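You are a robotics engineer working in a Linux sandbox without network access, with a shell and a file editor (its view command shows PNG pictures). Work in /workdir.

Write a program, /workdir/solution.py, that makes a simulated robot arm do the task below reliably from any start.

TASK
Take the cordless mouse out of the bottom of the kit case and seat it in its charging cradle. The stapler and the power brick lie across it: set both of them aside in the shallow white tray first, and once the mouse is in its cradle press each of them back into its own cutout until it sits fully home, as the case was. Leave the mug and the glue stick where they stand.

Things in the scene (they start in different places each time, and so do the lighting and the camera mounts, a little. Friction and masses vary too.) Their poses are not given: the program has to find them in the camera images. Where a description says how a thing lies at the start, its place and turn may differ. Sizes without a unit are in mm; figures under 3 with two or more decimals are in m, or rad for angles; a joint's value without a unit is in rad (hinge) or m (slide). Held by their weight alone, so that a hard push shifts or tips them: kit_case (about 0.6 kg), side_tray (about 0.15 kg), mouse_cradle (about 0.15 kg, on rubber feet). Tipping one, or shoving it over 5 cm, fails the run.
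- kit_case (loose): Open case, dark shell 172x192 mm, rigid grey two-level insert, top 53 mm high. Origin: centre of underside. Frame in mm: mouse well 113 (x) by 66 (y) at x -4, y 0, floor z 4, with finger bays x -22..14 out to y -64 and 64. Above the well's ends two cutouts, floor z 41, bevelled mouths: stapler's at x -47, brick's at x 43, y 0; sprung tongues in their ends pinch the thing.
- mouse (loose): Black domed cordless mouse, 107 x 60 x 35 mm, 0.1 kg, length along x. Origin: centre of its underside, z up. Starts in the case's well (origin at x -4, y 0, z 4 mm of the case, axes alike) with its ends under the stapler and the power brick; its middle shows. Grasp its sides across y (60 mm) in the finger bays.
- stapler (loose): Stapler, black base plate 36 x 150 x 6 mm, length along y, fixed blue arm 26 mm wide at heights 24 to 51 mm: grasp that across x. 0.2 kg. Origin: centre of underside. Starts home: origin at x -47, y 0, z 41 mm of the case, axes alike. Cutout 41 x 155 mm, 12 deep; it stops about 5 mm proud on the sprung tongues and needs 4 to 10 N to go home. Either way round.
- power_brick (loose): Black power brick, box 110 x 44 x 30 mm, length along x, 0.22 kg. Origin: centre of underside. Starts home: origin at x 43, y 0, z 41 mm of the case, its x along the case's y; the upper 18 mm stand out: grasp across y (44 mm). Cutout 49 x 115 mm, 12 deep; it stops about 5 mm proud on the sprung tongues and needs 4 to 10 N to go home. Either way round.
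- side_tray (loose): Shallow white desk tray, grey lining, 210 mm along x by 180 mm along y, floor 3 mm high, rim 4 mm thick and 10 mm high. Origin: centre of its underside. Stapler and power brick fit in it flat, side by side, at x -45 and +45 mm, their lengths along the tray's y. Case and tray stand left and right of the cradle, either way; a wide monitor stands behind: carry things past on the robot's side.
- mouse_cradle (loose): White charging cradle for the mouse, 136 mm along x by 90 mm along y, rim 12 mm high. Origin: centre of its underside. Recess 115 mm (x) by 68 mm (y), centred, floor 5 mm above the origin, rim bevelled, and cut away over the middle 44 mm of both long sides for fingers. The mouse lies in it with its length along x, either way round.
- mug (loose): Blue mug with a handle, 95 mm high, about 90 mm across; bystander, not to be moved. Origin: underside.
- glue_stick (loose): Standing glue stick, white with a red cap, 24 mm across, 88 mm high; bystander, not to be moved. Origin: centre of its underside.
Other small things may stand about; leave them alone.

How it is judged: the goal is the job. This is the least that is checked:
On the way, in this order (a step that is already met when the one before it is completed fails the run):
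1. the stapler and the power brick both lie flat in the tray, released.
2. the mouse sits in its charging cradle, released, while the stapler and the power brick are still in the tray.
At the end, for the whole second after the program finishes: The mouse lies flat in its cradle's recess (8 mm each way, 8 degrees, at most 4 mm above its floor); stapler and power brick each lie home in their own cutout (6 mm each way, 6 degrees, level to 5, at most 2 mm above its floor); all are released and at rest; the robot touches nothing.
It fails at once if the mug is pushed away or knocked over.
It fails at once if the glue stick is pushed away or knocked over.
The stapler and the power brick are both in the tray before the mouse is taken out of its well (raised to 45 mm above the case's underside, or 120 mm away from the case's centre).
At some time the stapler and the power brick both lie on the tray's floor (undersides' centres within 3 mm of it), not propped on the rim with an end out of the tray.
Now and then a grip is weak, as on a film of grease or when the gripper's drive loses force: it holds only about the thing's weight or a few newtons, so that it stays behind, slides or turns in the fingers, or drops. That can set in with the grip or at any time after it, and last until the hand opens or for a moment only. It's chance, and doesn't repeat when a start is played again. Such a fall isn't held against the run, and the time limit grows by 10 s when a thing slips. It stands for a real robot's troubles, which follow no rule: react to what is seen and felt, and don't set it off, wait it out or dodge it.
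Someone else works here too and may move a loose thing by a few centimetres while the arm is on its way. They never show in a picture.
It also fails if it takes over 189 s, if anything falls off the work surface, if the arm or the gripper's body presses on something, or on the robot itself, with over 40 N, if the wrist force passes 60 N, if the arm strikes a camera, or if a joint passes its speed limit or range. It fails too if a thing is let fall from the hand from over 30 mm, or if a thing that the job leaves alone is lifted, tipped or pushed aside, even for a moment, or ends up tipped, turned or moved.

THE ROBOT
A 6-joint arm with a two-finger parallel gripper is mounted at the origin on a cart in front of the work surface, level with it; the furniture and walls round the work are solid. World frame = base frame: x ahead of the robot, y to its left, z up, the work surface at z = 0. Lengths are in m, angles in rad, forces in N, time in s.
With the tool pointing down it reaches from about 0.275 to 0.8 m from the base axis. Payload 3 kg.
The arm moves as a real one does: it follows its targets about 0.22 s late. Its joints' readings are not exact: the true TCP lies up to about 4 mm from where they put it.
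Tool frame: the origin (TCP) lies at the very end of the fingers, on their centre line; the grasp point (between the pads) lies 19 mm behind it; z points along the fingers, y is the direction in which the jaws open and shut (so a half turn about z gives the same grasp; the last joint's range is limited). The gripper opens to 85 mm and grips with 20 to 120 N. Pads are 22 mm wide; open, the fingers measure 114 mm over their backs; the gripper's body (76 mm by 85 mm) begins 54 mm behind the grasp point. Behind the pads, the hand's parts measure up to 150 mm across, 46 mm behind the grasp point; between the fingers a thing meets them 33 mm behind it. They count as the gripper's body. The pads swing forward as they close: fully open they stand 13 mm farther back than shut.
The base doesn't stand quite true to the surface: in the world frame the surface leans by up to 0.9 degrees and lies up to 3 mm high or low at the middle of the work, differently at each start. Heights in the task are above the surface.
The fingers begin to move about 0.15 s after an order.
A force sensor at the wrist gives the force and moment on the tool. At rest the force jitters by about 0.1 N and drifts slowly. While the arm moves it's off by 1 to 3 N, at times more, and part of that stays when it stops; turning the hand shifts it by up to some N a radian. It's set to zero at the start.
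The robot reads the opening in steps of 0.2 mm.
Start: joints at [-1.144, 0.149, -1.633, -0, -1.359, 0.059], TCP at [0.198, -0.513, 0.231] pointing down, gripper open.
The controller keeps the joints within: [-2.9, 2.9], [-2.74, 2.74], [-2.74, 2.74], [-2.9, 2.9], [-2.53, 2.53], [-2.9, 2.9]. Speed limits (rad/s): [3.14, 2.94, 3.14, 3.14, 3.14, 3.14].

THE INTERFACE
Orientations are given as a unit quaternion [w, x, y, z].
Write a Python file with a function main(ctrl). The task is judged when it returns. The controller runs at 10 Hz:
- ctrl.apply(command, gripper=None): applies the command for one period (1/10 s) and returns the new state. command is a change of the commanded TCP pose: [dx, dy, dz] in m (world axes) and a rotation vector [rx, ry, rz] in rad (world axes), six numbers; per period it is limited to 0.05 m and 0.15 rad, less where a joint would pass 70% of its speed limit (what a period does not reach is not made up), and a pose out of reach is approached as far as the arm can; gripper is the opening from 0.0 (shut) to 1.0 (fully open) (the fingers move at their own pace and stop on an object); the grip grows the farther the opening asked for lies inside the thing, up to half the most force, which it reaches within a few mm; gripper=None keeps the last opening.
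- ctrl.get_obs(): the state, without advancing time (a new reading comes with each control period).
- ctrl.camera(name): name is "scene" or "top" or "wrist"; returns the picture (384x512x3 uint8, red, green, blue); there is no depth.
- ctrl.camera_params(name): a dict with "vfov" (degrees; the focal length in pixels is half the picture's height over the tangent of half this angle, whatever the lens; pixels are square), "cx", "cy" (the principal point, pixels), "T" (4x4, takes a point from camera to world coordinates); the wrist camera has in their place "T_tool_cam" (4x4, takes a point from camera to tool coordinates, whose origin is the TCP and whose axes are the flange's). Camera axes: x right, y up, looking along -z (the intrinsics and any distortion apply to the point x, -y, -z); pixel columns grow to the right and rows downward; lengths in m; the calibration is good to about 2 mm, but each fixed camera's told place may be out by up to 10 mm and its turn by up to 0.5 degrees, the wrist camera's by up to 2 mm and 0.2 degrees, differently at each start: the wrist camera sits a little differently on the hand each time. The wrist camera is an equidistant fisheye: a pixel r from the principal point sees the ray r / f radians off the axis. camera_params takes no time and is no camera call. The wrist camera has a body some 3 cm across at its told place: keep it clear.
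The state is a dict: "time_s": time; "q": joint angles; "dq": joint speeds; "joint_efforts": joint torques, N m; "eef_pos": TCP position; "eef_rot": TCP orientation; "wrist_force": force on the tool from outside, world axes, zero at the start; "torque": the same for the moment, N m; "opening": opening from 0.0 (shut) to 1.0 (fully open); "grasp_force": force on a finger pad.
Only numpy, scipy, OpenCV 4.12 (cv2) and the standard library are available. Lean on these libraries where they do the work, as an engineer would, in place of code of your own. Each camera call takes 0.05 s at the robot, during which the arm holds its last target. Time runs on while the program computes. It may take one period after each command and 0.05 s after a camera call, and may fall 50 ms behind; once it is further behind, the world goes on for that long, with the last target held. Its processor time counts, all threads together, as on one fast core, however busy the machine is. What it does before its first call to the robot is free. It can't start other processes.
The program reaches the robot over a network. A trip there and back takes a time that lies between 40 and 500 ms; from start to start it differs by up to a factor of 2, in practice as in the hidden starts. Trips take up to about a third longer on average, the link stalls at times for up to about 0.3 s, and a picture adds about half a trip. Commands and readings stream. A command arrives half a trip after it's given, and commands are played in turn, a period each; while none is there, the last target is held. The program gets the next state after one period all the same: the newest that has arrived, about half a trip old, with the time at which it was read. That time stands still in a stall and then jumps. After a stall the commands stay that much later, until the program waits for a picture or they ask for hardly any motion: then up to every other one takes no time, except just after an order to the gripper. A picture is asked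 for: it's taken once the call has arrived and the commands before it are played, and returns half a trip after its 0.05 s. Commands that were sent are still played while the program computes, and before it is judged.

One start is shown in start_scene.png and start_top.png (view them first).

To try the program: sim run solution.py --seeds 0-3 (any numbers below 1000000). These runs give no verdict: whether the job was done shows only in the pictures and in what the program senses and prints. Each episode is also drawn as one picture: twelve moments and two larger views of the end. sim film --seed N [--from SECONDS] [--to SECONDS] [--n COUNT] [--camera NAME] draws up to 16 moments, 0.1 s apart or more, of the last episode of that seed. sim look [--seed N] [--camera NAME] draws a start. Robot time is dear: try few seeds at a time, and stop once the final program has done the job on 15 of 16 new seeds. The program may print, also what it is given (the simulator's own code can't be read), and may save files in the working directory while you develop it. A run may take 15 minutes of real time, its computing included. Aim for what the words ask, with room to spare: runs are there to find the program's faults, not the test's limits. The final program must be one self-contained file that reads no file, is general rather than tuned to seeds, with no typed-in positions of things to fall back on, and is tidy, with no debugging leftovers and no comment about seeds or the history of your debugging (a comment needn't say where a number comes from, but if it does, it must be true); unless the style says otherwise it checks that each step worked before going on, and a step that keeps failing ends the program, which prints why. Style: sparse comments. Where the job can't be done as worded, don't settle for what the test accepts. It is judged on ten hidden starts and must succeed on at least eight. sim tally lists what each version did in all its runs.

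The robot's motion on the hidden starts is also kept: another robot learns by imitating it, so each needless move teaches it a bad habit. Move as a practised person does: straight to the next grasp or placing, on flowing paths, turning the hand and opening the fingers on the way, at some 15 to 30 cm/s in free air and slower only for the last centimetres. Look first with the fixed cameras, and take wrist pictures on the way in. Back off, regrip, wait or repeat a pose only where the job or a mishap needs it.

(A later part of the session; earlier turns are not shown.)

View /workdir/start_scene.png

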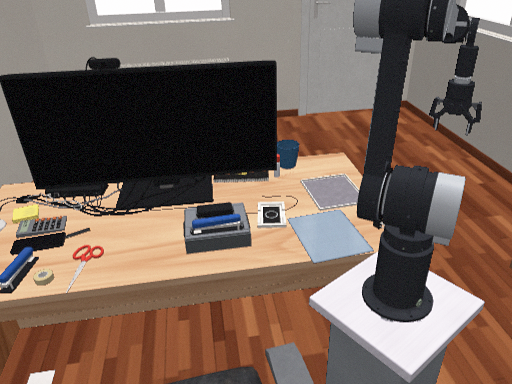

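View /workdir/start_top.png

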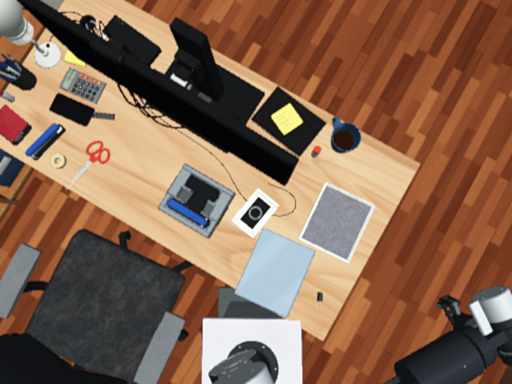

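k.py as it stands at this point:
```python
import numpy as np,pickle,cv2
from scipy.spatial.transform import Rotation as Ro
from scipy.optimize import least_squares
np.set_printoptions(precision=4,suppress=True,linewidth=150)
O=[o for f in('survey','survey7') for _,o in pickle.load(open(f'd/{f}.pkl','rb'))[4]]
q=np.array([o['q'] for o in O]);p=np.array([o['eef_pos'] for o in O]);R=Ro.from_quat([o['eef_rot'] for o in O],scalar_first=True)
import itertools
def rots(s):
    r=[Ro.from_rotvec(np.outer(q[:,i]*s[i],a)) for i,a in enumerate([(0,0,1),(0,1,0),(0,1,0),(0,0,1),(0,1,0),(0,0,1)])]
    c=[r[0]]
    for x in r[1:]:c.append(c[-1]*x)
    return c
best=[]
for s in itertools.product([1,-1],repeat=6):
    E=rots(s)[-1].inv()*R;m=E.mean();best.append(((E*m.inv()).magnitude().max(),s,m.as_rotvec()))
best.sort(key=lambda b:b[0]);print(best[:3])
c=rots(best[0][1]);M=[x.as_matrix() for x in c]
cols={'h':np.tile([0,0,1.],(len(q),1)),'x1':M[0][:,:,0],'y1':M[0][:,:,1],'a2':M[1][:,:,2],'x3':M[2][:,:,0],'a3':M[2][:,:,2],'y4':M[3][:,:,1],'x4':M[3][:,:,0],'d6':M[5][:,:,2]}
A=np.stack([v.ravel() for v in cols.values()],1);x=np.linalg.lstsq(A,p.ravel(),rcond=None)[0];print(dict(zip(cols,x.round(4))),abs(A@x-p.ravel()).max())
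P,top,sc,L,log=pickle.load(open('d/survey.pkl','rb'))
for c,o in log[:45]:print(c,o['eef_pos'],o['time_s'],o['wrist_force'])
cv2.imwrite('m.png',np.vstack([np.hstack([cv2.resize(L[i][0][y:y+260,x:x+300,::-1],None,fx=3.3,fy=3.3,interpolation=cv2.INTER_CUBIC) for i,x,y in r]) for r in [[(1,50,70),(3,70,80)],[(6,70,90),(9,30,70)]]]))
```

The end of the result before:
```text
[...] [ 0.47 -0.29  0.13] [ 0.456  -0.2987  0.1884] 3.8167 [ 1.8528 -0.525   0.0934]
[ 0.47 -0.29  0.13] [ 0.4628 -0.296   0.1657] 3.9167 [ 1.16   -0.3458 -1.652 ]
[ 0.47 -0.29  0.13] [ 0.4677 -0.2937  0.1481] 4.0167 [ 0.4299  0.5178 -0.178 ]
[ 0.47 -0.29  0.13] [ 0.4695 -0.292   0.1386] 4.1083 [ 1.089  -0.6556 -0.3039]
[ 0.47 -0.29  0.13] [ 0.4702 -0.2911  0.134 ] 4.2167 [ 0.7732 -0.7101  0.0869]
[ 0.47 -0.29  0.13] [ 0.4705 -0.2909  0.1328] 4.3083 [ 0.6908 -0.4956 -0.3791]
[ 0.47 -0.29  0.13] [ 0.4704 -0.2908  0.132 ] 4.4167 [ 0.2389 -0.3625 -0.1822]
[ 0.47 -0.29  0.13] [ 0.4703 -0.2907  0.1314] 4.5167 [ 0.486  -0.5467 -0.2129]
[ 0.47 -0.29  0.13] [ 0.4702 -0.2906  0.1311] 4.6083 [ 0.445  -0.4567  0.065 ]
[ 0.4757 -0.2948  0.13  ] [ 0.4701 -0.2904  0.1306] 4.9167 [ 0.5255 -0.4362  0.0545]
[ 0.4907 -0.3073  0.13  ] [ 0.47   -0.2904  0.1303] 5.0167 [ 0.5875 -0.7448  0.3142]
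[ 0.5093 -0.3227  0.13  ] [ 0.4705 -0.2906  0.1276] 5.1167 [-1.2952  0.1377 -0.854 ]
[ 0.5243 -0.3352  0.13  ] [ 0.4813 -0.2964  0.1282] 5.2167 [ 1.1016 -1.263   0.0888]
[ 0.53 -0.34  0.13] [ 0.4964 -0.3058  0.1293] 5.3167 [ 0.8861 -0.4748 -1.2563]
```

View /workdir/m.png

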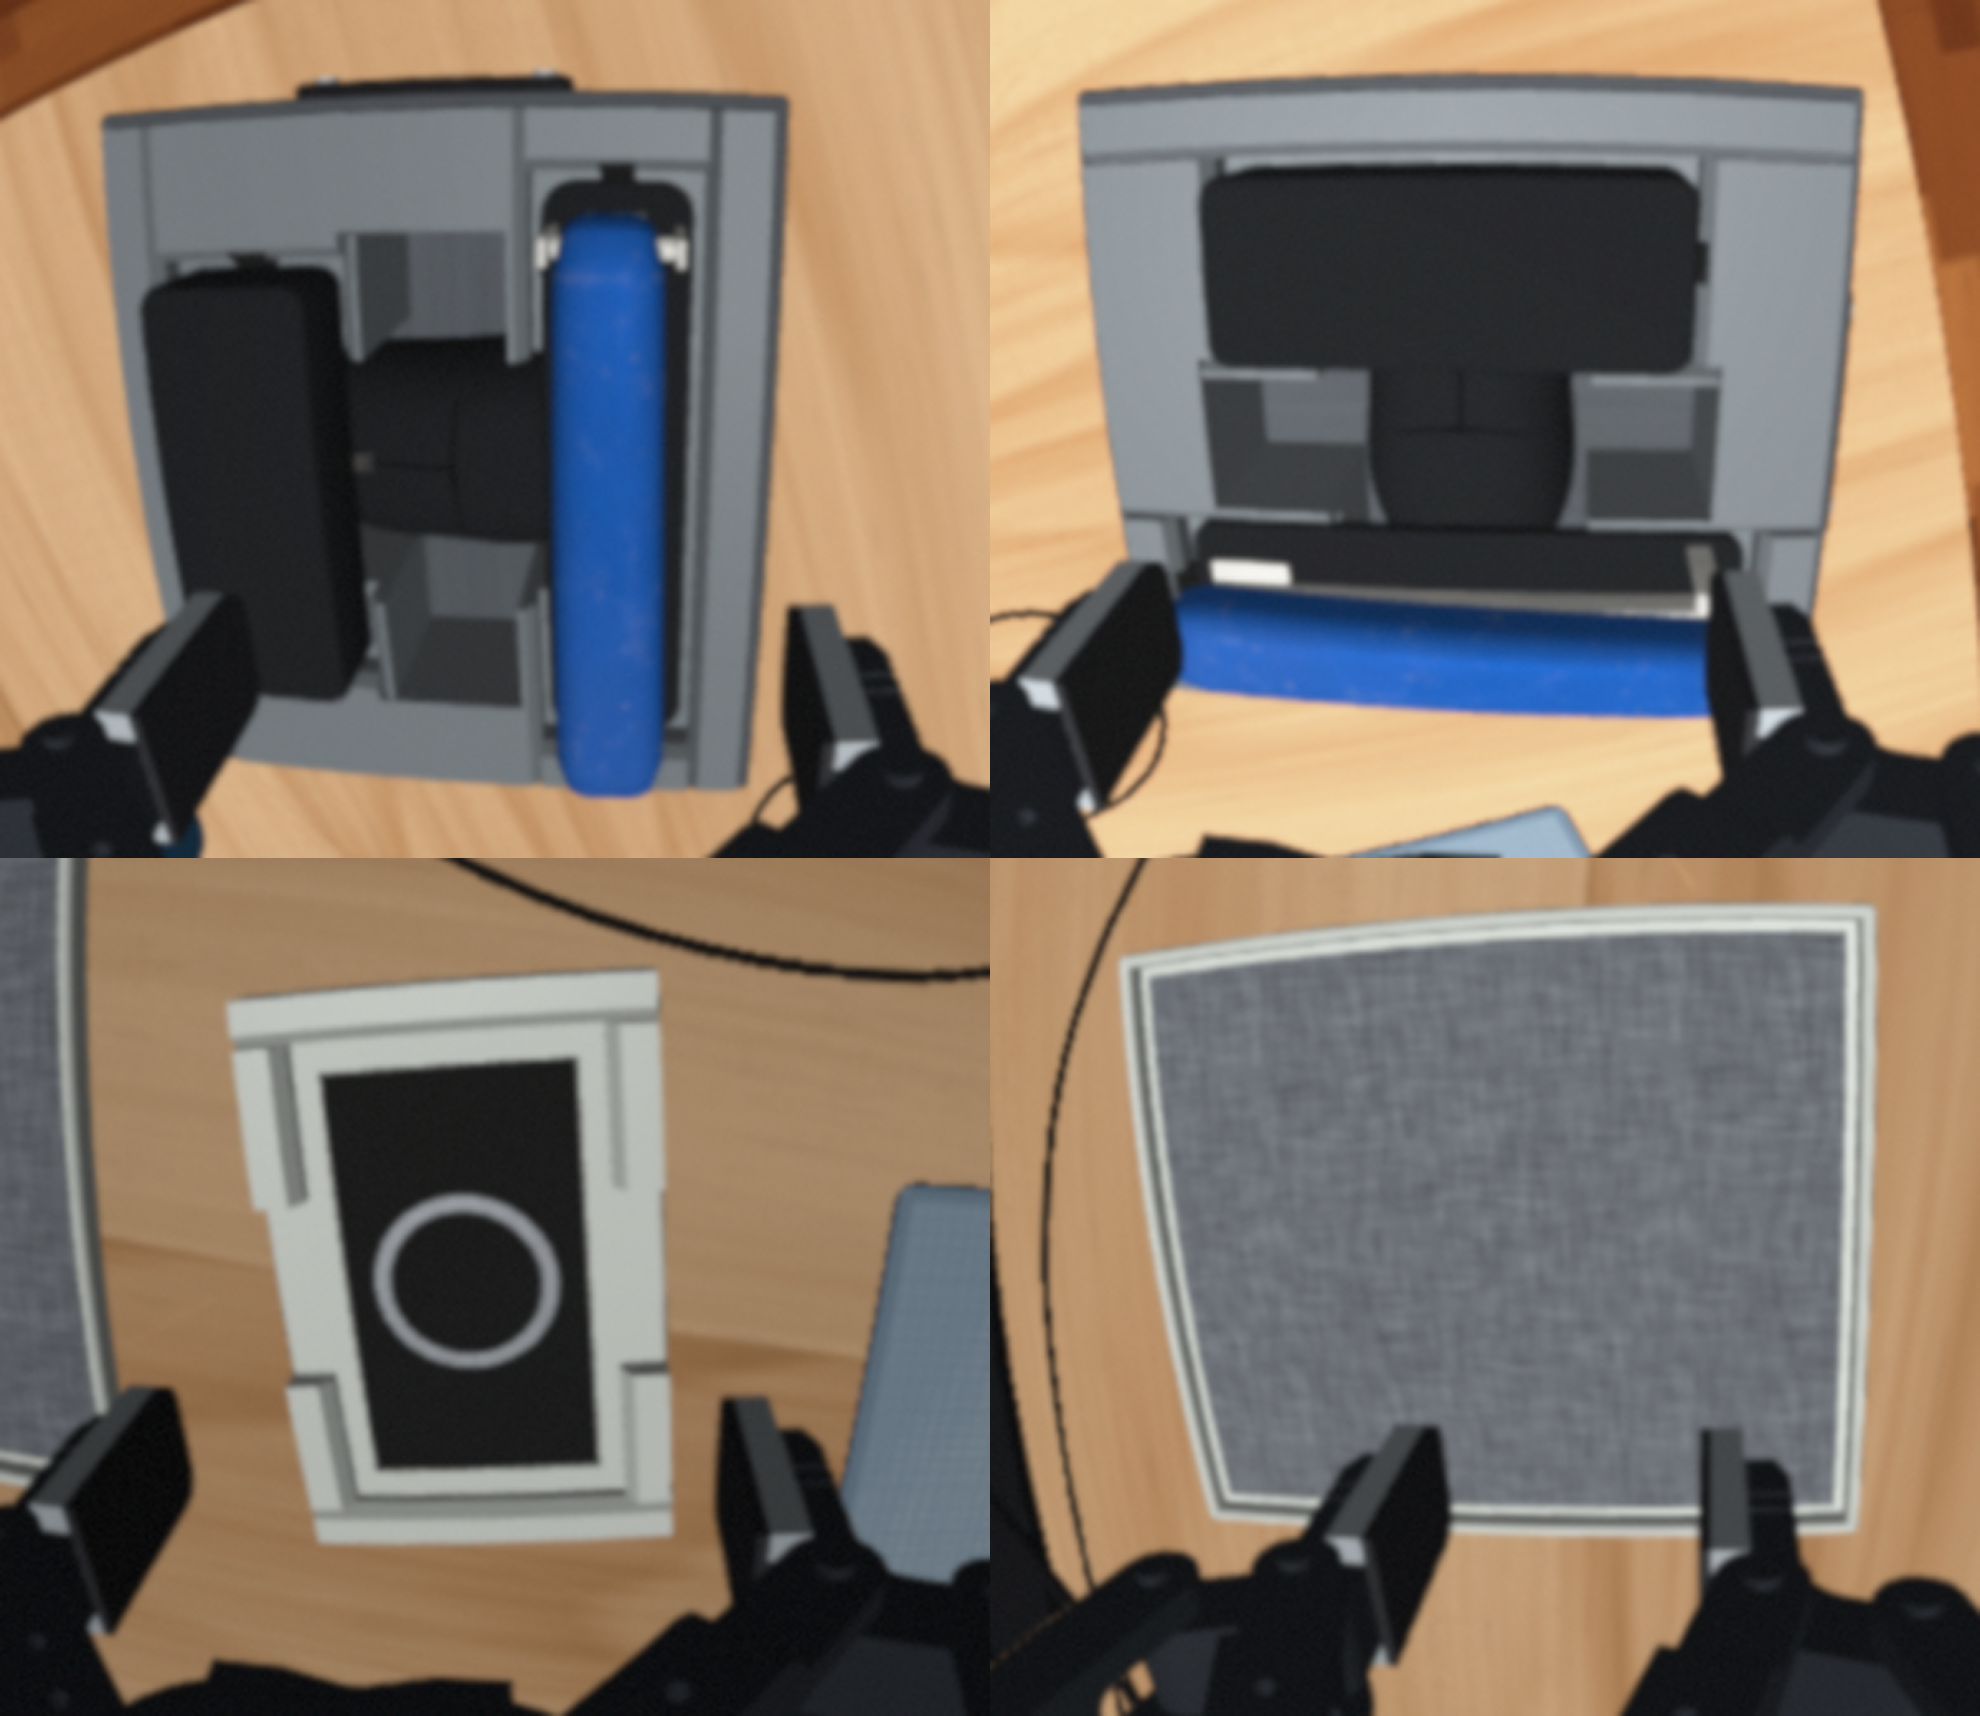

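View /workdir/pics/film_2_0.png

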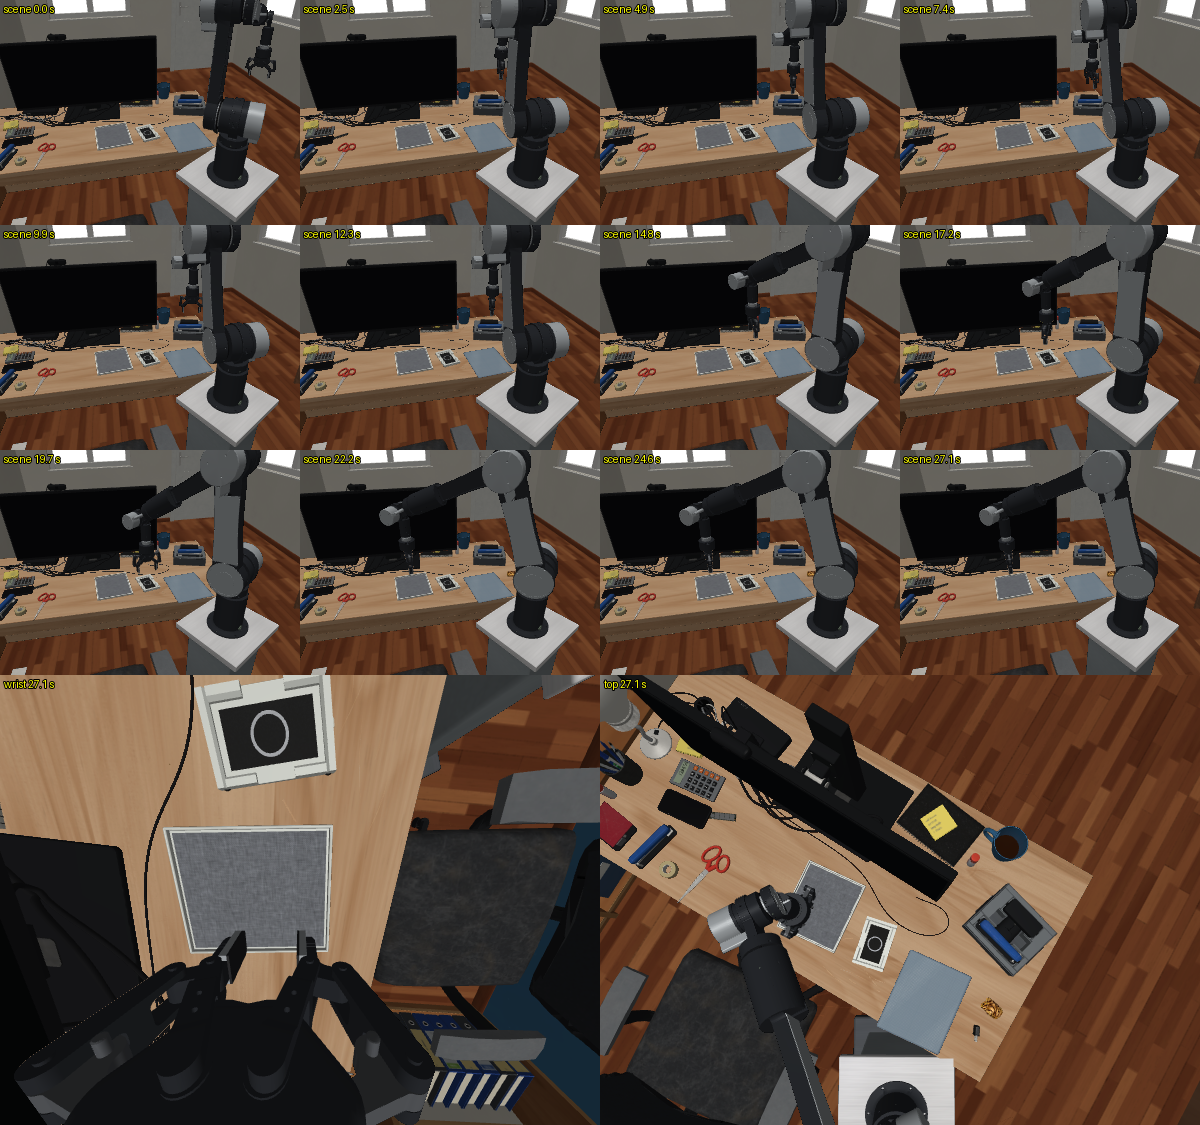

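```bash
cd /workdir; mkdir -p src; cat > src/a_head.py <<'E'
"""Unpack the mouse from the kit case, seat it in its cradle, and repack the stapler and the power brick."""
import itertools
from dataclasses import dataclass

import cv2
import numpy as np
from scipy.spatial.transform import Rotation

cv2.setNumThreads(1)

MM = 0.001
DEG = np.pi / 180
UP = np.array([0.0, 0.0, 1.0])


class Failure(Exception):
    """The job cannot go on."""


class Mishap(Exception):
    """A step went wrong and is worth another try."""


# ---------------------------------------------------------------- geometry

def frame(xyz=(0, 0, 0), yaw=0.0, pitch=0.0):
    cy, sy, cp, sp = np.cos(yaw), np.sin(yaw), np.cos(pitch), np.sin(pitch)
    T = np.eye(4)
    T[:3, :3] = [[cy * cp, -sy, cy * sp], [sy * cp, cy, sy * sp], [-sp, 0, cp]]
    T[:3, 3] = xyz
    return T


def twist(step):
    T = np.eye(4)
    T[:3, :3] = cv2.Rodrigues(np.asarray(step[3:], float))[0]
    T[:3, 3] = step[:3]
    return T


def moved(T, offset):
    return frame(offset) @ T


def transform(T, points):
    return points @ T[:3, :3].T + T[:3, 3]


def heading(T):
    return np.arctan2(T[1, 0], T[0, 0])


def tilt(T):
    return np.arccos(np.clip(T[2, 2], -1, 1))


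def wrap(angle, period=2 * np.pi):
    return (angle + period / 2) % period - period / 2


def box(x, y, z):
    """Corners of a box from its extents in mm."""
    return np.array(list(itertools.product(x, y, z)), float) * MM


def slab(length, width, z, radius=0.0, x=0.0):
    """Outline of a level rounded rectangle, from mm."""
    a = np.linspace(0, np.pi / 2, 5 if radius else 1)
    quarter = np.c_[length / 2 - radius * (1 - np.cos(a)), width / 2 - radius * (1 - np.sin(a))]
    ring = np.vstack([quarter * s for s in ((1, 1), (-1, 1), (-1, -1), (1, -1))])
    return np.c_[ring + (x, 0), np.full(len(ring), z)] * MM


def stack(*slabs):
    return np.vstack([slab(*s) for s in slabs])

E
cat > src/b_models.py <<'E'

# ---------------------------------------------------------------- models

WOOD, DARK, BLUE, WHITE = range(4)


@dataclass(eq=False)
class Model:
    """Looks of a thing. The origin is the centre of its underside; portable things have their length along x."""
    name: str
    parts: list     # (channel, points): convex parts, higher in that channel than their surroundings
    plane: float    # height at which the patches are matched
    patches: list   # (colour class, weight, (x, y, length, width) in mm, border in mm or 0 for the inside)
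    size: tuple = ()
    grip_width: float = 0.0
    grip_height: float = 0.0


CASE = Model(
    "kit case", [("cool", stack((172, 192, 0), (172, 192, 49), (166, 186, 53)))], 0.05,
    [(WOOD, -1, (0, 0, 168, 188), 0), (WOOD, -1, (0, 0, 140, 160), 12), (WOOD, 1, (0, 0, 184, 204), 14)])
PACKED_CASE = Model(
    "kit case", CASE.parts, 0.06,
    CASE.patches + [(BLUE, 1.5, (-47, 0, 26, 130), 0), (DARK, 1, (43, 0, 40, 100), 0)])
TRAY = Model(
    "tray", [("cool", stack((210, 180, 0), (210, 180, 10)))], 0.008,
    [(WOOD, -1, (0, 0, 206, 176), 0), (WOOD, -1, (0, 0, 180, 150), 12), (WOOD, 1, (0, 0, 218, 188), 12),
     (WHITE, 1, (0, 0, 196, 166), 7)])
CRADLE = Model(
    "cradle", [("cool", stack((136, 90, 0), (136, 90, 12))), ("dark", slab(95, 50, 5.5))], 0.008,
    [(WHITE, 1, (0, 0, 108, 62), 12), (DARK, 0.7, (0, 0, 90, 46), 0), (WOOD, 0.7, (0, 0, 144, 98), 12)])
MONITOR = Model(
    "monitor", [("dark", box((0, 90), (0, 700), (0,)))], 0.0,
    [(DARK, 1, (22, 130, 40, 256), 0), (DARK, -1, (-14, 110, 24, 220), 0), (DARK, -0.5, (25, -18, 50, 24), 0),
     (DARK, 0.5, (22, 16, 40, 28), 0)])
STAPLER = Model(
    "stapler", [("cool", stack((140, 26, 28, 6), (140, 26, 44, 6), (132, 18, 50, 6))),
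                ("dark", stack((150, 36, 0, 9), (150, 36, 6, 9)))], 0.04,
    [(BLUE, 1, (0, 0, 136, 24), 0), (BLUE, -1, (0, 0, 150, 40), 12)],
    size=(0.150, 0.036, 0.051), grip_width=0.026, grip_height=0.020)
BRICK = Model(
    "power brick", [("dark", stack((106, 40, 0, 4), (110, 44, 4, 6), (110, 44, 26, 6), (106, 40, 30, 4)))], 0.02,
    [(DARK, 1, (0, 0, 106, 42), 0), (DARK, -1, (0, 0, 122, 56), 12)],
    size=(0.110, 0.044, 0.030), grip_width=0.044, grip_height=0.015)
MOUSE = Model(
    "mouse", [("dark", stack((104, 56, 0, 24), (107, 60, 10, 26), (96, 54, 22, 24), (50, 30, 34, 14)))], 0.015,
    [(DARK, 1, (0, 0, 92, 54), 0), (DARK, -1, (0, 0, 116, 70), 12)],
    size=(0.107, 0.060, 0.035), grip_width=0.060, grip_height=0.007)

IN_CASE = {STAPLER: frame((-0.047, 0, 0.041), -90 * DEG), BRICK: frame((0.043, 0, 0.041), -90 * DEG),
           MOUSE: frame((-0.004, 0, 0.004))}
IN_TRAY = {STAPLER: frame((-0.045, 0, 0.003), -90 * DEG), BRICK: frame((0.045, 0, 0.003), -90 * DEG)}
IN_CRADLE = frame((0, 0, 0.005))
MONITOR_BOTTOM = 0.113
JAW_SPAN = 0.085


def pad_setback(width):
    """How far behind the TCP the fingertips stand at this opening."""
    return np.interp(width, (0, 0.026, 0.044, 0.060, 0.072, 0.085), (0, 0.001, 0.0028, 0.0056, 0.0086, 0.013))


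def hand_parts(width):
    """Convex parts of the hand in the tool frame, as the wrist camera sees them."""
    w, tip = width / 2 / MM, -pad_setback(width) / MM
    parts = [box((-38, 38), (-43, 43), (-74, -90))]
    for s in (-1, 1):
        parts += [box((-12, 12), (s * (w - 1), s * (w + 8)), (tip + 1, tip - 39)),
                  box((-8, 8), (s * w, s * (w + 16)), (tip - 15, tip - 45)),
                  np.vstack([box((-20, 20), (s * (w + 1), s * (w + 31)), (tip - 38, tip - 50)),
                             box((-20, 20), (s * 8, s * 75), (-78,))])]
    return parts

E
cat > src/c_vision.py <<'E'

# ---------------------------------------------------------------- vision

def ramp(x, low, high):
    return np.clip((x - low) * (2 / (high - low)) - 1, -1, 1)


def sample(image, uv):
    uv = uv.astype(np.float32)
    return cv2.remap(image, uv[..., 0], uv[..., 1], cv2.INTER_LINEAR)


class View:
    """A picture together with the pose of its camera."""

    def __init__(self, image, params, T, fisheye=False):
        self.image, self.T, self.eye, self.fisheye = image, T, T[:3, 3], fisheye
        self.focal = image.shape[0] / 2 / np.tan(params["vfov"] * DEG / 2)
        self.centre = np.array([params["cx"], params["cy"]])
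        red, green, blue = cv2.split(image.astype(np.float32))
        self.channels = {"cool": blue - red, "dark": -cv2.max(cv2.max(red, green), blue)}
        coarse = image[::8, ::8].reshape(-1, 3).astype(float)
        wooden = coarse[coarse[:, 0] - coarse[:, 2] > 30, 0]
        self.exposure = np.percentile(wooden, 80) if len(wooden) else 200.0
        self.free = np.zeros(image.shape[:2], np.uint8)
        self.free[2:-2, 2:-2] = 1

    def project(self, points):
        c = (points - self.eye) @ self.T[:3, :3]
        xy, depth = c[..., :2] * (1, -1), -c[..., 2:]
        if self.fisheye:
            r = np.linalg.norm(xy, axis=-1, keepdims=True) + 1e-12
            return self.centre + self.focal * xy / r * np.arctan2(r, depth)
        return self.centre + self.focal * xy / depth

    def outline(self, points, step):
        """Evenly spaced points on the silhouette of a convex body, and the directions along it."""
        rays = points - self.eye
        axis = rays.mean(0)
        u = np.cross(axis, self.T[:3, 1] + 0.01)
        flat = rays @ np.c_[u, np.cross(axis, u)] / (rays @ axis)[:, None]
        ring = points[cv2.convexHull((flat / flat.std(0)).astype(np.float32), returnPoints=False)[:, 0]]
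        edges = np.roll(ring, -1, 0) - ring
        lengths = np.linalg.norm(edges, axis=1) + 1e-9
        ends = np.cumsum(lengths)
        s = np.arange(step / 2, ends[-1], step)
        i = np.searchsorted(ends, s)
        along = edges[i] / lengths[i, None]
        return ring[i] + along * (s - ends[i] + lengths[i])[:, None], along

    def without(self, bodies, free=None, margin=3):
        """Mask of the usable pixels that these convex bodies do not cover."""
        free = (self.free if free is None else free).copy()
        for points in bodies:
            polygon = [self.project(self.outline(points, 0.002)[0]).round().astype(np.int32)]
            cv2.fillPoly(free, polygon, 0)
            cv2.polylines(free, polygon, True, 0, 2 * margin)
        return free

    def overhead(self, centre, reach, z, cell, free):
        """The picture laid out on a level plane: colours, validity, and the coordinates of rows and columns."""
        ticks = np.arange(-reach, reach, cell)
        xs, ys = centre[0] + ticks, centre[1] + ticks
        uv = self.project(np.stack(np.broadcast_arrays(xs[None], ys[:, None], z), -1))
        return sample(self.image, uv).astype(np.float32), sample(free, uv), xs, ys

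    def classes(self, colours):
        red, green, blue = cv2.split(colours)
        warmth = (red - blue) / (red + blue + 40)
        high = cv2.max(cv2.max(red, green), blue) / self.exposure
        low = cv2.min(cv2.min(red, green), blue) / self.exposure
        dark = ramp(-high, -0.48, -0.33)
        return np.dstack([np.minimum(ramp(warmth, 0.05, 0.11), -dark), np.minimum(dark, ramp(warmth, -0.25, -0.15)),
                          ramp(-warmth, 0.2, 0.35), ramp(low, 0.72, 0.9)]).astype(np.float32)

    def search(self, model, centre, reach, yaws, cell, free=None, count=1):
        """Best level poses near a point by template matching, as (score up to 1, pose)."""
        template = paint(model, cell)
        half = len(template) // 2
        colours, valid, xs, ys = self.overhead(centre, reach + half * cell, centre[2] + model.plane, cell,
                                               self.free if free is None else free)
        classes = self.classes(colours) * valid[..., None]
        used = sorted({patch[0] for patch in model.patches})
        classes, template = np.ascontiguousarray(classes[..., used]), np.ascontiguousarray(template[..., used])
        scores = []
        for yaw in yaws:
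            turn = cv2.getRotationMatrix2D((half, half), -yaw / DEG, 1)
            scores.append(cv2.matchTemplate(classes, cv2.warpAffine(template, turn, template.shape[:2]), cv2.TM_CCORR))
        scores, found, near = np.array(scores), [], int(0.03 / cell)
        for _ in range(count):
            k, row, col = np.unravel_index(scores.argmax(), scores.shape)
            found.append((scores[k, row, col], frame((xs[col + half], ys[row + half], centre[2]), yaws[k])))
            scores[:, max(row - near, 0):row + near, max(col - near, 0):col + near] = -1
        return found

    def edges(self, model, T, reach, free):
        """Silhouette points in the model's frame, their image normals, the edges found there, and which were."""
        offsets = np.arange(-reach - 1.0, reach + 1.5)
        bias = np.exp(-0.5 * (offsets[1:-1] / reach) ** 2)
        rows, bodies = [], [transform(T, points) for _, points in model.parts]
        for i, (channel, _) in enumerate(model.parts):
            points, along = self.outline(bodies[i], 0.003)
            uv = self.project(points)
            normal = (self.project(points + along * 1e-4) - uv)[:, ::-1] * (1, -1)
            normal /= np.linalg.norm(normal, axis=1, keepdims=True) + 1e-12
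            normal *= np.sign(np.sum(normal * (uv - uv.mean(0))))
            mask = self.without(bodies[:i], free, 2) if i and model is STAPLER else free
            profile = sample(self.channels[channel], uv[:, None] + normal[:, None] * offsets[:, None])
            fall = (profile[:, :-2] - profile[:, 2:]) / self.exposure
            k = np.clip((fall * bias).argmax(1), 1, fall.shape[1] - 2)
            a, b, c = (fall[np.arange(len(k)), k + j] for j in (-1, 0, 1))
            shift = offsets[k + 1] + np.clip(0.5 * (a - c) / np.minimum(a - 2 * b + c, -1e-6), -1, 1)
            edge = uv + normal * shift[:, None]
            seen = sample(mask, uv[None])[0] > 0
            hit = (b > 0.06) & (b >= np.maximum(a, c)) & (sample(mask, edge[None])[0] > 0)
            rows.append([x[seen] for x in (transform(np.linalg.inv(T), points), normal, edge, hit)])
        return [np.concatenate(x) for x in zip(*rows)]

    def fit(self, model, prior, sigma, free=None, reaches=(10, 6, 4, 3, 3), start=None):
        """Align the silhouette with the picture. Returns the pose and the share of the outline that agrees.

        sigma: how far the pose may be from the prior, in mm and degrees along the thing's own axes.
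        """
        free = self.free if free is None else free
        scale = np.array(sigma) * np.repeat((MM, DEG), 3)
        step = np.zeros(6)
        if start is not None:
            D = np.linalg.inv(prior) @ start
            step = np.r_[D[:3, 3], Rotation.from_matrix(D[:3, :3]).as_rotvec()] / scale
        for reach in reaches:
            points, normal, edge, hit = self.edges(model, prior @ twist(step * scale), reach, free)
            if hit.sum() < 12:
                return prior, 0.0

            def residual(x):
                return np.sum((self.project(transform(prior @ twist(x * scale), points[hit])) - edge[hit])
                              * normal[hit], 1)

            r = residual(step)
            J = np.column_stack([(residual(step + e * 1e-3) - r) / 1e-3 for e in np.eye(6)])
            delta = np.zeros(6)
            for width in reach * np.array([0.8, 0.5, 0.3, 0.25]):
                w = 0.5 / (1 + ((r + J @ delta) / width) ** 2) ** 2
                delta = -np.linalg.solve(J.T @ (J * w[:, None]) + np.eye(6), J.T @ (w * r) + step)
            step = step + delta
        return prior @ twist(step * scale), np.sum(np.abs(r + J @ delta) < 1.5) / max(len(hit), 40)


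def paint(model, cell):
    """Template whose correlation with the colour classes is the weighted mean over the model's patches."""
    radius = max(np.hypot(abs(x) + l / 2 + b, abs(y) + w / 2 + b) for _, _, (x, y, l, w), b in model.patches)
    ticks = np.arange(-int(radius * MM / cell), int(radius * MM / cell) + 1) * cell / MM
    template = np.zeros((len(ticks), len(ticks), 4), np.float32)

    def cover(x, y, length, width):
        return np.outer(*(np.clip((s / 2 - abs(ticks - c)) * MM / cell + 0.5, 0, 1) for c, s in ((y, width), (x, length))))

    for colour, weight, (x, y, length, width), border in model.patches:
        area = cover(x, y, length, width)
        if border:
            area = cover(x, y, length + 2 * border, width + 2 * border) - area
        template[..., colour] += weight * area / area.sum()
    return template / sum(abs(patch[1]) for patch in model.patches)


def survey(view):
    """Poses of the case, tray, cradle and monitor from the top picture."""
    poses, middle = {}, np.array([0.53, 0.0, 0.0])
    for key, model, turn in ((CASE, PACKED_CASE, 360), (TRAY, TRAY, 180), (CRADLE, CRADLE, 180)):
        score, T = view.search(model, middle, 0.46, np.arange(0, turn, 15) * DEG, 0.008)[0]
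        yaws = heading(T) + np.arange(-12, 13, 3) * DEG
        score, T = view.search(model, T[:3, 3], 0.016, yaws, 0.003)[0]
        if score < 0.3:
            raise Failure(f"the {model.name} is not in the top picture")
        if key is not CASE and T[:3, 0] @ poses[CASE][:3, 0] < 0:
            T = T @ frame(yaw=np.pi)
        poses[key] = view.fit(model, T, (5, 5, 0.01, 0.01, 0.01, 4), reaches=(3, 2))[0]
    facing = heading(sum(poses.values()))
    _, T = view.search(MONITOR, poses[CRADLE][:3, 3] + UP * MONITOR_BOTTOM, 0.3,
                       facing + np.arange(-20, 21, 4) * DEG, 0.006)[0]
    near = 1 - view.without([transform(T, box((-20, 40), (-20, 220), (0,)))], np.ones_like(view.free), 1)
    poses[MONITOR] = view.fit(MONITOR, T, (6, 6, 0.01, 0.01, 0.01, 3), near, reaches=(4, 3, 2))[0]
    return poses


def find_bystanders(view, case):
    """Points on the tops of the blue mug and the red-capped glue stick."""
    free = view.without([transform(case, box((-90, 90), (-100, 100), (0, 95)))])
    colours, valid, xs, ys = view.overhead((0.53, 0), 0.5, 0.09, 0.004, free)
    red, green, blue = cv2.split(colours)
    mug = (blue - red) / (blue + red + 40) > 0.2
    cap = (red > 1.8 * green) & (red > 150) & (green - blue < 0.15 * (red - blue))
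    solid = cv2.morphologyEx(((mug | cap) * valid).astype(np.uint8), cv2.MORPH_OPEN, np.ones((2, 2), np.uint8))
    rows, cols = np.nonzero(solid)
    return np.c_[xs[cols], ys[rows]]

E
cat > lib.py <<'E'
import glob,pickle,time
for _f in sorted(glob.glob('/workdir/src/*.py')): exec(compile(open(_f).read(),_f,'exec'))
np.set_printoptions(precision=4,suppress=True,linewidth=170)
def Tof(o):
    T=np.eye(4);T[:3,:3]=Rotation.from_quat(o['eef_rot'],scalar_first=True).as_matrix();T[:3,3]=o['eef_pos'];return T
def wview(P,im,o,tool=None):
    tool=Tof(o) if tool is None else tool
    v=View(im,P['wrist'],tool@P['wrist']['T_tool_cam'],True);v.free=v.without([transform(tool,p) for p in hand_parts(o['opening']*.085)],margin=2);return v
def draw(v,items,k=2,mask=False):
    im=cv2.resize(v.image[...,::-1],None,fx=k,fy=k,interpolation=cv2.INTER_CUBIC)
    if mask:
        for c in cv2.findContours(cv2.resize(v.free,None,fx=k,fy=k),cv2.RETR_LIST,cv2.CHAIN_APPROX_NONE)[0]:cv2.drawContours(im,[c],0,(255,0,255),1)
    for m,T in items:
        for ch,p in m.parts:
            for u in v.project(v.outline(transform(T,p),0.004)[0]):cv2.circle(im,tuple(((u+.5)*k-.5).round().astype(int).tolist()),1,(0,255,0) if ch=='cool' else (0,0,255),-1)
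    return im
def ps(T):
    e=Rotation.from_matrix(T[:3,:3]).as_euler('ZYX',degrees=True);return '[%.1f %.1f %.1f | %.1f %.1f %.1f]'%(*(T[:3,3]*1e3),*e)
def grid(ims,n):
    ims=list(ims);ims+=[ims[0]*0]*(-len(ims)%n);return np.vstack([np.hstack(ims[i:i+n]) for i in range(0,len(ims),n)])
E
cat > t1.py <<'E'
from lib import *
P,top,sc,L,log=pickle.load(open('d/survey.pkl','rb'))
ims=[]
for s in range(60):
    im=cv2.imread(f'd/ltop_{s}.png')[...,::-1].copy();v=View(im,P['top'],P['top']['T']);t=time.time()
    S=survey(v);B=find_bystanders(v,S[CASE]);t=time.time()-t
    Mi=np.linalg.inv(S[MONITOR])
    print(s,'%.2f'%t,ps(S[MONITOR]),*[m.name+' %4d %4d %3d'%(*((Mi@S[m])[:2,3]*1e3),heading(S[m])/DEG) for m in(CASE,TRAY,CRADLE)],sep='  ')
    d=draw(v,S.items(),1)
    for u in v.project(np.c_[B,np.full(len(B),.09)]):cv2.circle(d,tuple(u.astype(int).tolist()),0,(255,0,255))
    ims.append(d[100:290,90:420])
cv2.imwrite('m.png',grid(ims,6))
E
OMP_NUM_THREADS=1 python3 t1.py
```

View /workdir/m.png

```text
0  0.19  [574.2 -105.4 113.0 | -32.2 -0.0 0.0]  kit case   51 -209 -47  tray -175  272 -24  cradle -183   86 -18
1  0.19  [600.3 -80.6 113.0 | -31.1 0.0 0.0]  kit case -141  272 -13  tray   -4 -120 -30  cradle  -98   79 -35
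2  0.19  [594.7 -87.5 113.0 | -30.4 0.0 0.0]  kit case   55 -219 -42  tray -211  327 -38  cradle -202  148 -30
3  0.18  [591.9 -94.2 113.0 | -31.1 0.0 0.0]  kit case   61 -130 -38  tray -232  349 -26  cradle  -83   75 -44
4  0.18  [564.0 -82.0 113.0 | -30.2 -0.0 0.0]  kit case   10 -187 -42  tray -165  329 -35  cradle  -76   93 -30
5  0.18  [583.3 -85.5 113.0 | -31.1 0.0 -0.0]  kit case -129  229 -35  tray   31 -210 -39  cradle  -29   25 -31
6  0.18  [591.9 -81.3 113.0 | -33.1 -0.0 0.0]  kit case   -1 -181 -34  tray -194  256 -34  cradle  -85   72 -47
7  0.18  [595.3 -73.4 113.0 | -30.8 0.0 0.0]  kit case -129  236 -38  tray   97 -178 -21  cradle  -19   11 -38
8  0.18  [581.0 -82.3 113.0 | -30.5 0.0 0.0]  kit case   33 -195 -17  tray -229  234 -31  cradle -115   46 -38
9  0.18  [587.6 -101.9 113.0 | -32.4 -0.0 0.0]  kit case -252  226 -21  tray  101 -171 -20  cradle -157   46 -47
10  0.18  [590.4 -68.1 113.0 | -30.3 0.0 0.0]  kit case   81 -188 -40  tray -207  383 -20  cradle -117  173 -26
11  0.19  [564.1 -93.9 113.0 | -32.4 -0.0 0.0]  kit case -248  330 -22  tray   26 -187 -24  cradle -150  104 -32
12  0.19  [582.2 -79.9 113.0 | -33.2 -0.0 0.0]  kit case -201  160 -43  tray   21 -152 -40  cradle  -10   18 -45
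13  0.18  [601.1 -95.6 113.0 | -30.6 0.0 0.0]  kit case -196  206 -37  tray   -2 -231 -39  cradle  -46    0 -42
14  0.18  [573.1 -89.4 113.0 | -30.4 -0.0 0.0]  kit case -173  360 -15  tray   62 -234 -23  cradle -149  117 -23
15  0.18  [587.4 -92.7 113.0 | -31.6 0.0 -0.0]  kit case   57 -112 -44  tray -183  377 -33  cradle -144  104 -27
16  0.18  [591.6 -93.2 113.0 | -32.0 0.0 -0.0]  kit case -180  290 -35  tray   47 -188 -21  cradle  -80   74 -41
17  0.18  [595.5 -95.5 113.0 | -30.9 -0.0 0.0]  kit case -229  222 -24  tray   81 -203 -27  cradle   -6    0 -14
18  0.18  [586.5 -95.6 113.0 | -31.3 -0.0 0.0]  kit case -177  337 -17  tray   83 -230 -27  cradle -145  145 -18
19  0.18  [583.5 -81.6 113.0 | -30.8 -0.0 -0.0]  kit case -188  182 -45  tray   61 -181 -27  cradle   -7   31 -32
20  0.18  [585.2 -76.5 113.0 | -30.9 0.0 -0.0]  kit case -121  227 -26  tray  102 -189 -17  cradle  -28   42 -35
21  0.18  [563.9 -74.9 113.0 | -33.4 0.0 0.0]  kit case   26 -135 -43  tray -149  387 -40  cradle -212   77 -14
22  0.18  [564.0 -92.2 113.0 | -32.6 -0.0 0.0]  kit case -233  318 -25  tray   89 -179 -22  cradle  -90  145 -31
23  0.18  [589.6 -71.3 113.0 | -33.5 0.0 0.0]  kit case   49 -154 -44  tray -204  372 -37  cradle -232  120 -46
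24  0.18  [594.4 -100.2 113.0 | -32.0 0.0 -0.0]  kit case -127  298 -29  tray   24 -211 -38  cradle   -7   16 -16
25  0.18  [588.2 -77.6 113.0 | -33.1 0.0 0.0]  kit case   75 -152 -35  tray -153  213 -24  cradle  -88   44 -35
26  0.18  [580.5 -80.3 113.0 | -31.3 -0.0 0.0]  kit case -229  256 -34  tray   45 -167 -19  cradle   -5   14 -32
27  0.18  [594.9 -72.3 113.0 | -33.2 -0.0 0.0]  kit case -253  268 -36  tray   15 -163 -37  cradle  -68   22 -18
28  0.18  [588.6 -68.9 113.0 | -30.6 0.0 -0.0]  kit case   15 -211 -44  tray -155  337 -18  cradle -144  119 -18
29  0.18  [567.1 -90.8 113.0 | -32.1 -0.0 -0.0]  kit case  -11 -183 -37  tray -197  240 -32  cradle -185   52 -13
30  0.18  [594.5 -94.2 113.0 | -32.8 0.0 0.0]  kit case   -4 -150 -25  tray -180  364 -39  cradle -153   52 -17
31  0.18  [588.1 -80.6 113.0 | -32.0 0.0 0.0]  kit case -245  335 -30  tray   57 -210 -36  cradle -149  104 -23
32  0.18  [579.4 -79.4 113.0 | -31.5 0.0 0.0]  kit case -218  393 -34  tray    9 -227 -25  cradle  -31   34 -26
33  0.18  [563.0 -99.5 113.0 | -31.1 0.0 0.0]  kit case -152  291 -38  tray   70 -232 -28  cradle  -48  -10 -42
34  0.18  [595.8 -89.7 113.0 | -30.2 0.0 0.0]  kit case   -3 -100 -23  tray -178  416 -18  cradle -187  184 -18
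35  0.18  [579.6 -84.5 113.0 | -32.3 0.0 -0.0]  kit case -135  252 -14  tray   26 -133 -20  cradle   -3   34 -14
36  0.19  [572.4 -100.9 113.0 | -31.5 -0.0 0.0]  kit case   70 -182 -30  tray -153  363 -27  cradle -205   64 -35
37  0.18  [570.2 -93.5 113.0 | -33.2 -0.0 -0.0]  kit case -151  217 -23  tray   51 -166 -40  cradle  -39   18 -39
38  0.18  [570.9 -94.7 113.0 | -31.9 0.0 0.0]  kit case   36 -136 -25  tray -179  389 -30  cradle  -93   68 -21
39  0.18  [597.9 -97.8 113.0 | -30.9 0.0 0.0]  kit case -127  253 -35  tray   10 -183 -35  cradle -105   50 -38
40  0.18  [575.9 -103.9 113.0 | -33.3 -0.0 0.0]  kit case   -7 -191 -42  tray -215  306 -30  cradle  -90   85 -24
41  0.18  [565.3 -87.0 113.0 | -31.8 -0.0 0.0]  kit case   68 -213 -17  tray -227  219 -27  cradle  -40    1 -35
42  0.18  [566.1 -80.1 113.0 | -33.6 -0.0 0.0]  kit case   11 -199 -24  tray -197  356 -25  cradle -121  129 -26
43  0.18  [590.6 -93.0 113.0 | -30.8 0.0 0.0]  kit case   75 -200 -17  tray -192  366 -33  cradle -158   98 -35
44  0.18  [583.6 -98.3 113.0 | -31.4 -0.0 -0.0]  kit case   72 -138 -12  tray -195  401 -32  cradle -188   71 -14
45  0.18  [571.3 -82.6 113.0 | -31.3 0.0 0.0]  kit case   45 -183 -17  tray -215  356 -27  cradle  -76   58 -21
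46  0.18  [599.7 -101.9 113.0 | -31.1 0.0 0.0]  kit case   36 -123 -24  tray -196  249 -23  cradle -133   77 -18
47  0.18  [594.5 -98.4 113.0 | -30.1 -0.0 0.0]  kit case   51 -145 -41  tray -194  265 -19  cradle -173   65 -27
48  0.18  [570.7 -92.2 113.0 | -30.6 -0.0 -0.0]  kit case   36 -185 -21  tray -192  284 -27  cradle -227   82 -29
49  0.18  [576.3 -100.6 113.0 | -33.5 -0.0 0.0]  kit case   33 -170 -27  tray -187  260 -20  cradle -155   55 -35
50  0.19  [575.3 -93.9 113.0 | -32.8 0.0 0.0]  kit case   29  -85 -14  tray -203  403 -29  cradle -242  141 -36
51  0.18  [592.4 -71.0 113.0 | -33.2 0.0 0.0]  kit case -215  312 -40  tray   -2 -121 -25  cradle -255  116 -42
52  0.18  [581.5 -83.2 113.0 | -31.6 0.0 -0.0]  kit case -222  276 -46  tray  103 -215 -40  cradle -196   87 -42
53  0.17  [587.6 -103.9 113.0 | -32.7 0.0 0.0]  kit case -221  256 -14  tray   -5 -139 -26  cradle -136   81 -27
54  0.18  [580.0 -84.9 113.0 | -31.5 0.0 0.0]  kit case -228  304 -27  tray   61 -174 -38  cradle  -21   15 -42
55  0.18  [587.9 -74.9 113.0 | -30.8 0.0 0.0]  kit case -241  306 -37  tray   91 -181 -18  cradle -194   87 -45
56  0.18  [579.1 -78.6 113.0 | -30.5 0.0 -0.0]  kit case -142  202 -15  tray   -2 -182 -28  cradle   -6   53 -11
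57  0.18  [528.2 -169.9 113.0 | -31.5 -0.0 0.0]  kit case -204  384 -38  tray  119 -141 -22  cradle -190  179 -17
58  0.18  [586.2 -68.7 113.0 | -32.4 0.0 0.0]  kit case -124  220 -39  tray    8 -197 -38  cradle  -65   19 -14
59  0.18  [570.1 -75.0 113.0 | -30.5 0.0 0.0]  kit case -190  171 -33  tray   47 -184 -17  cradle  -28   -3 -42
```

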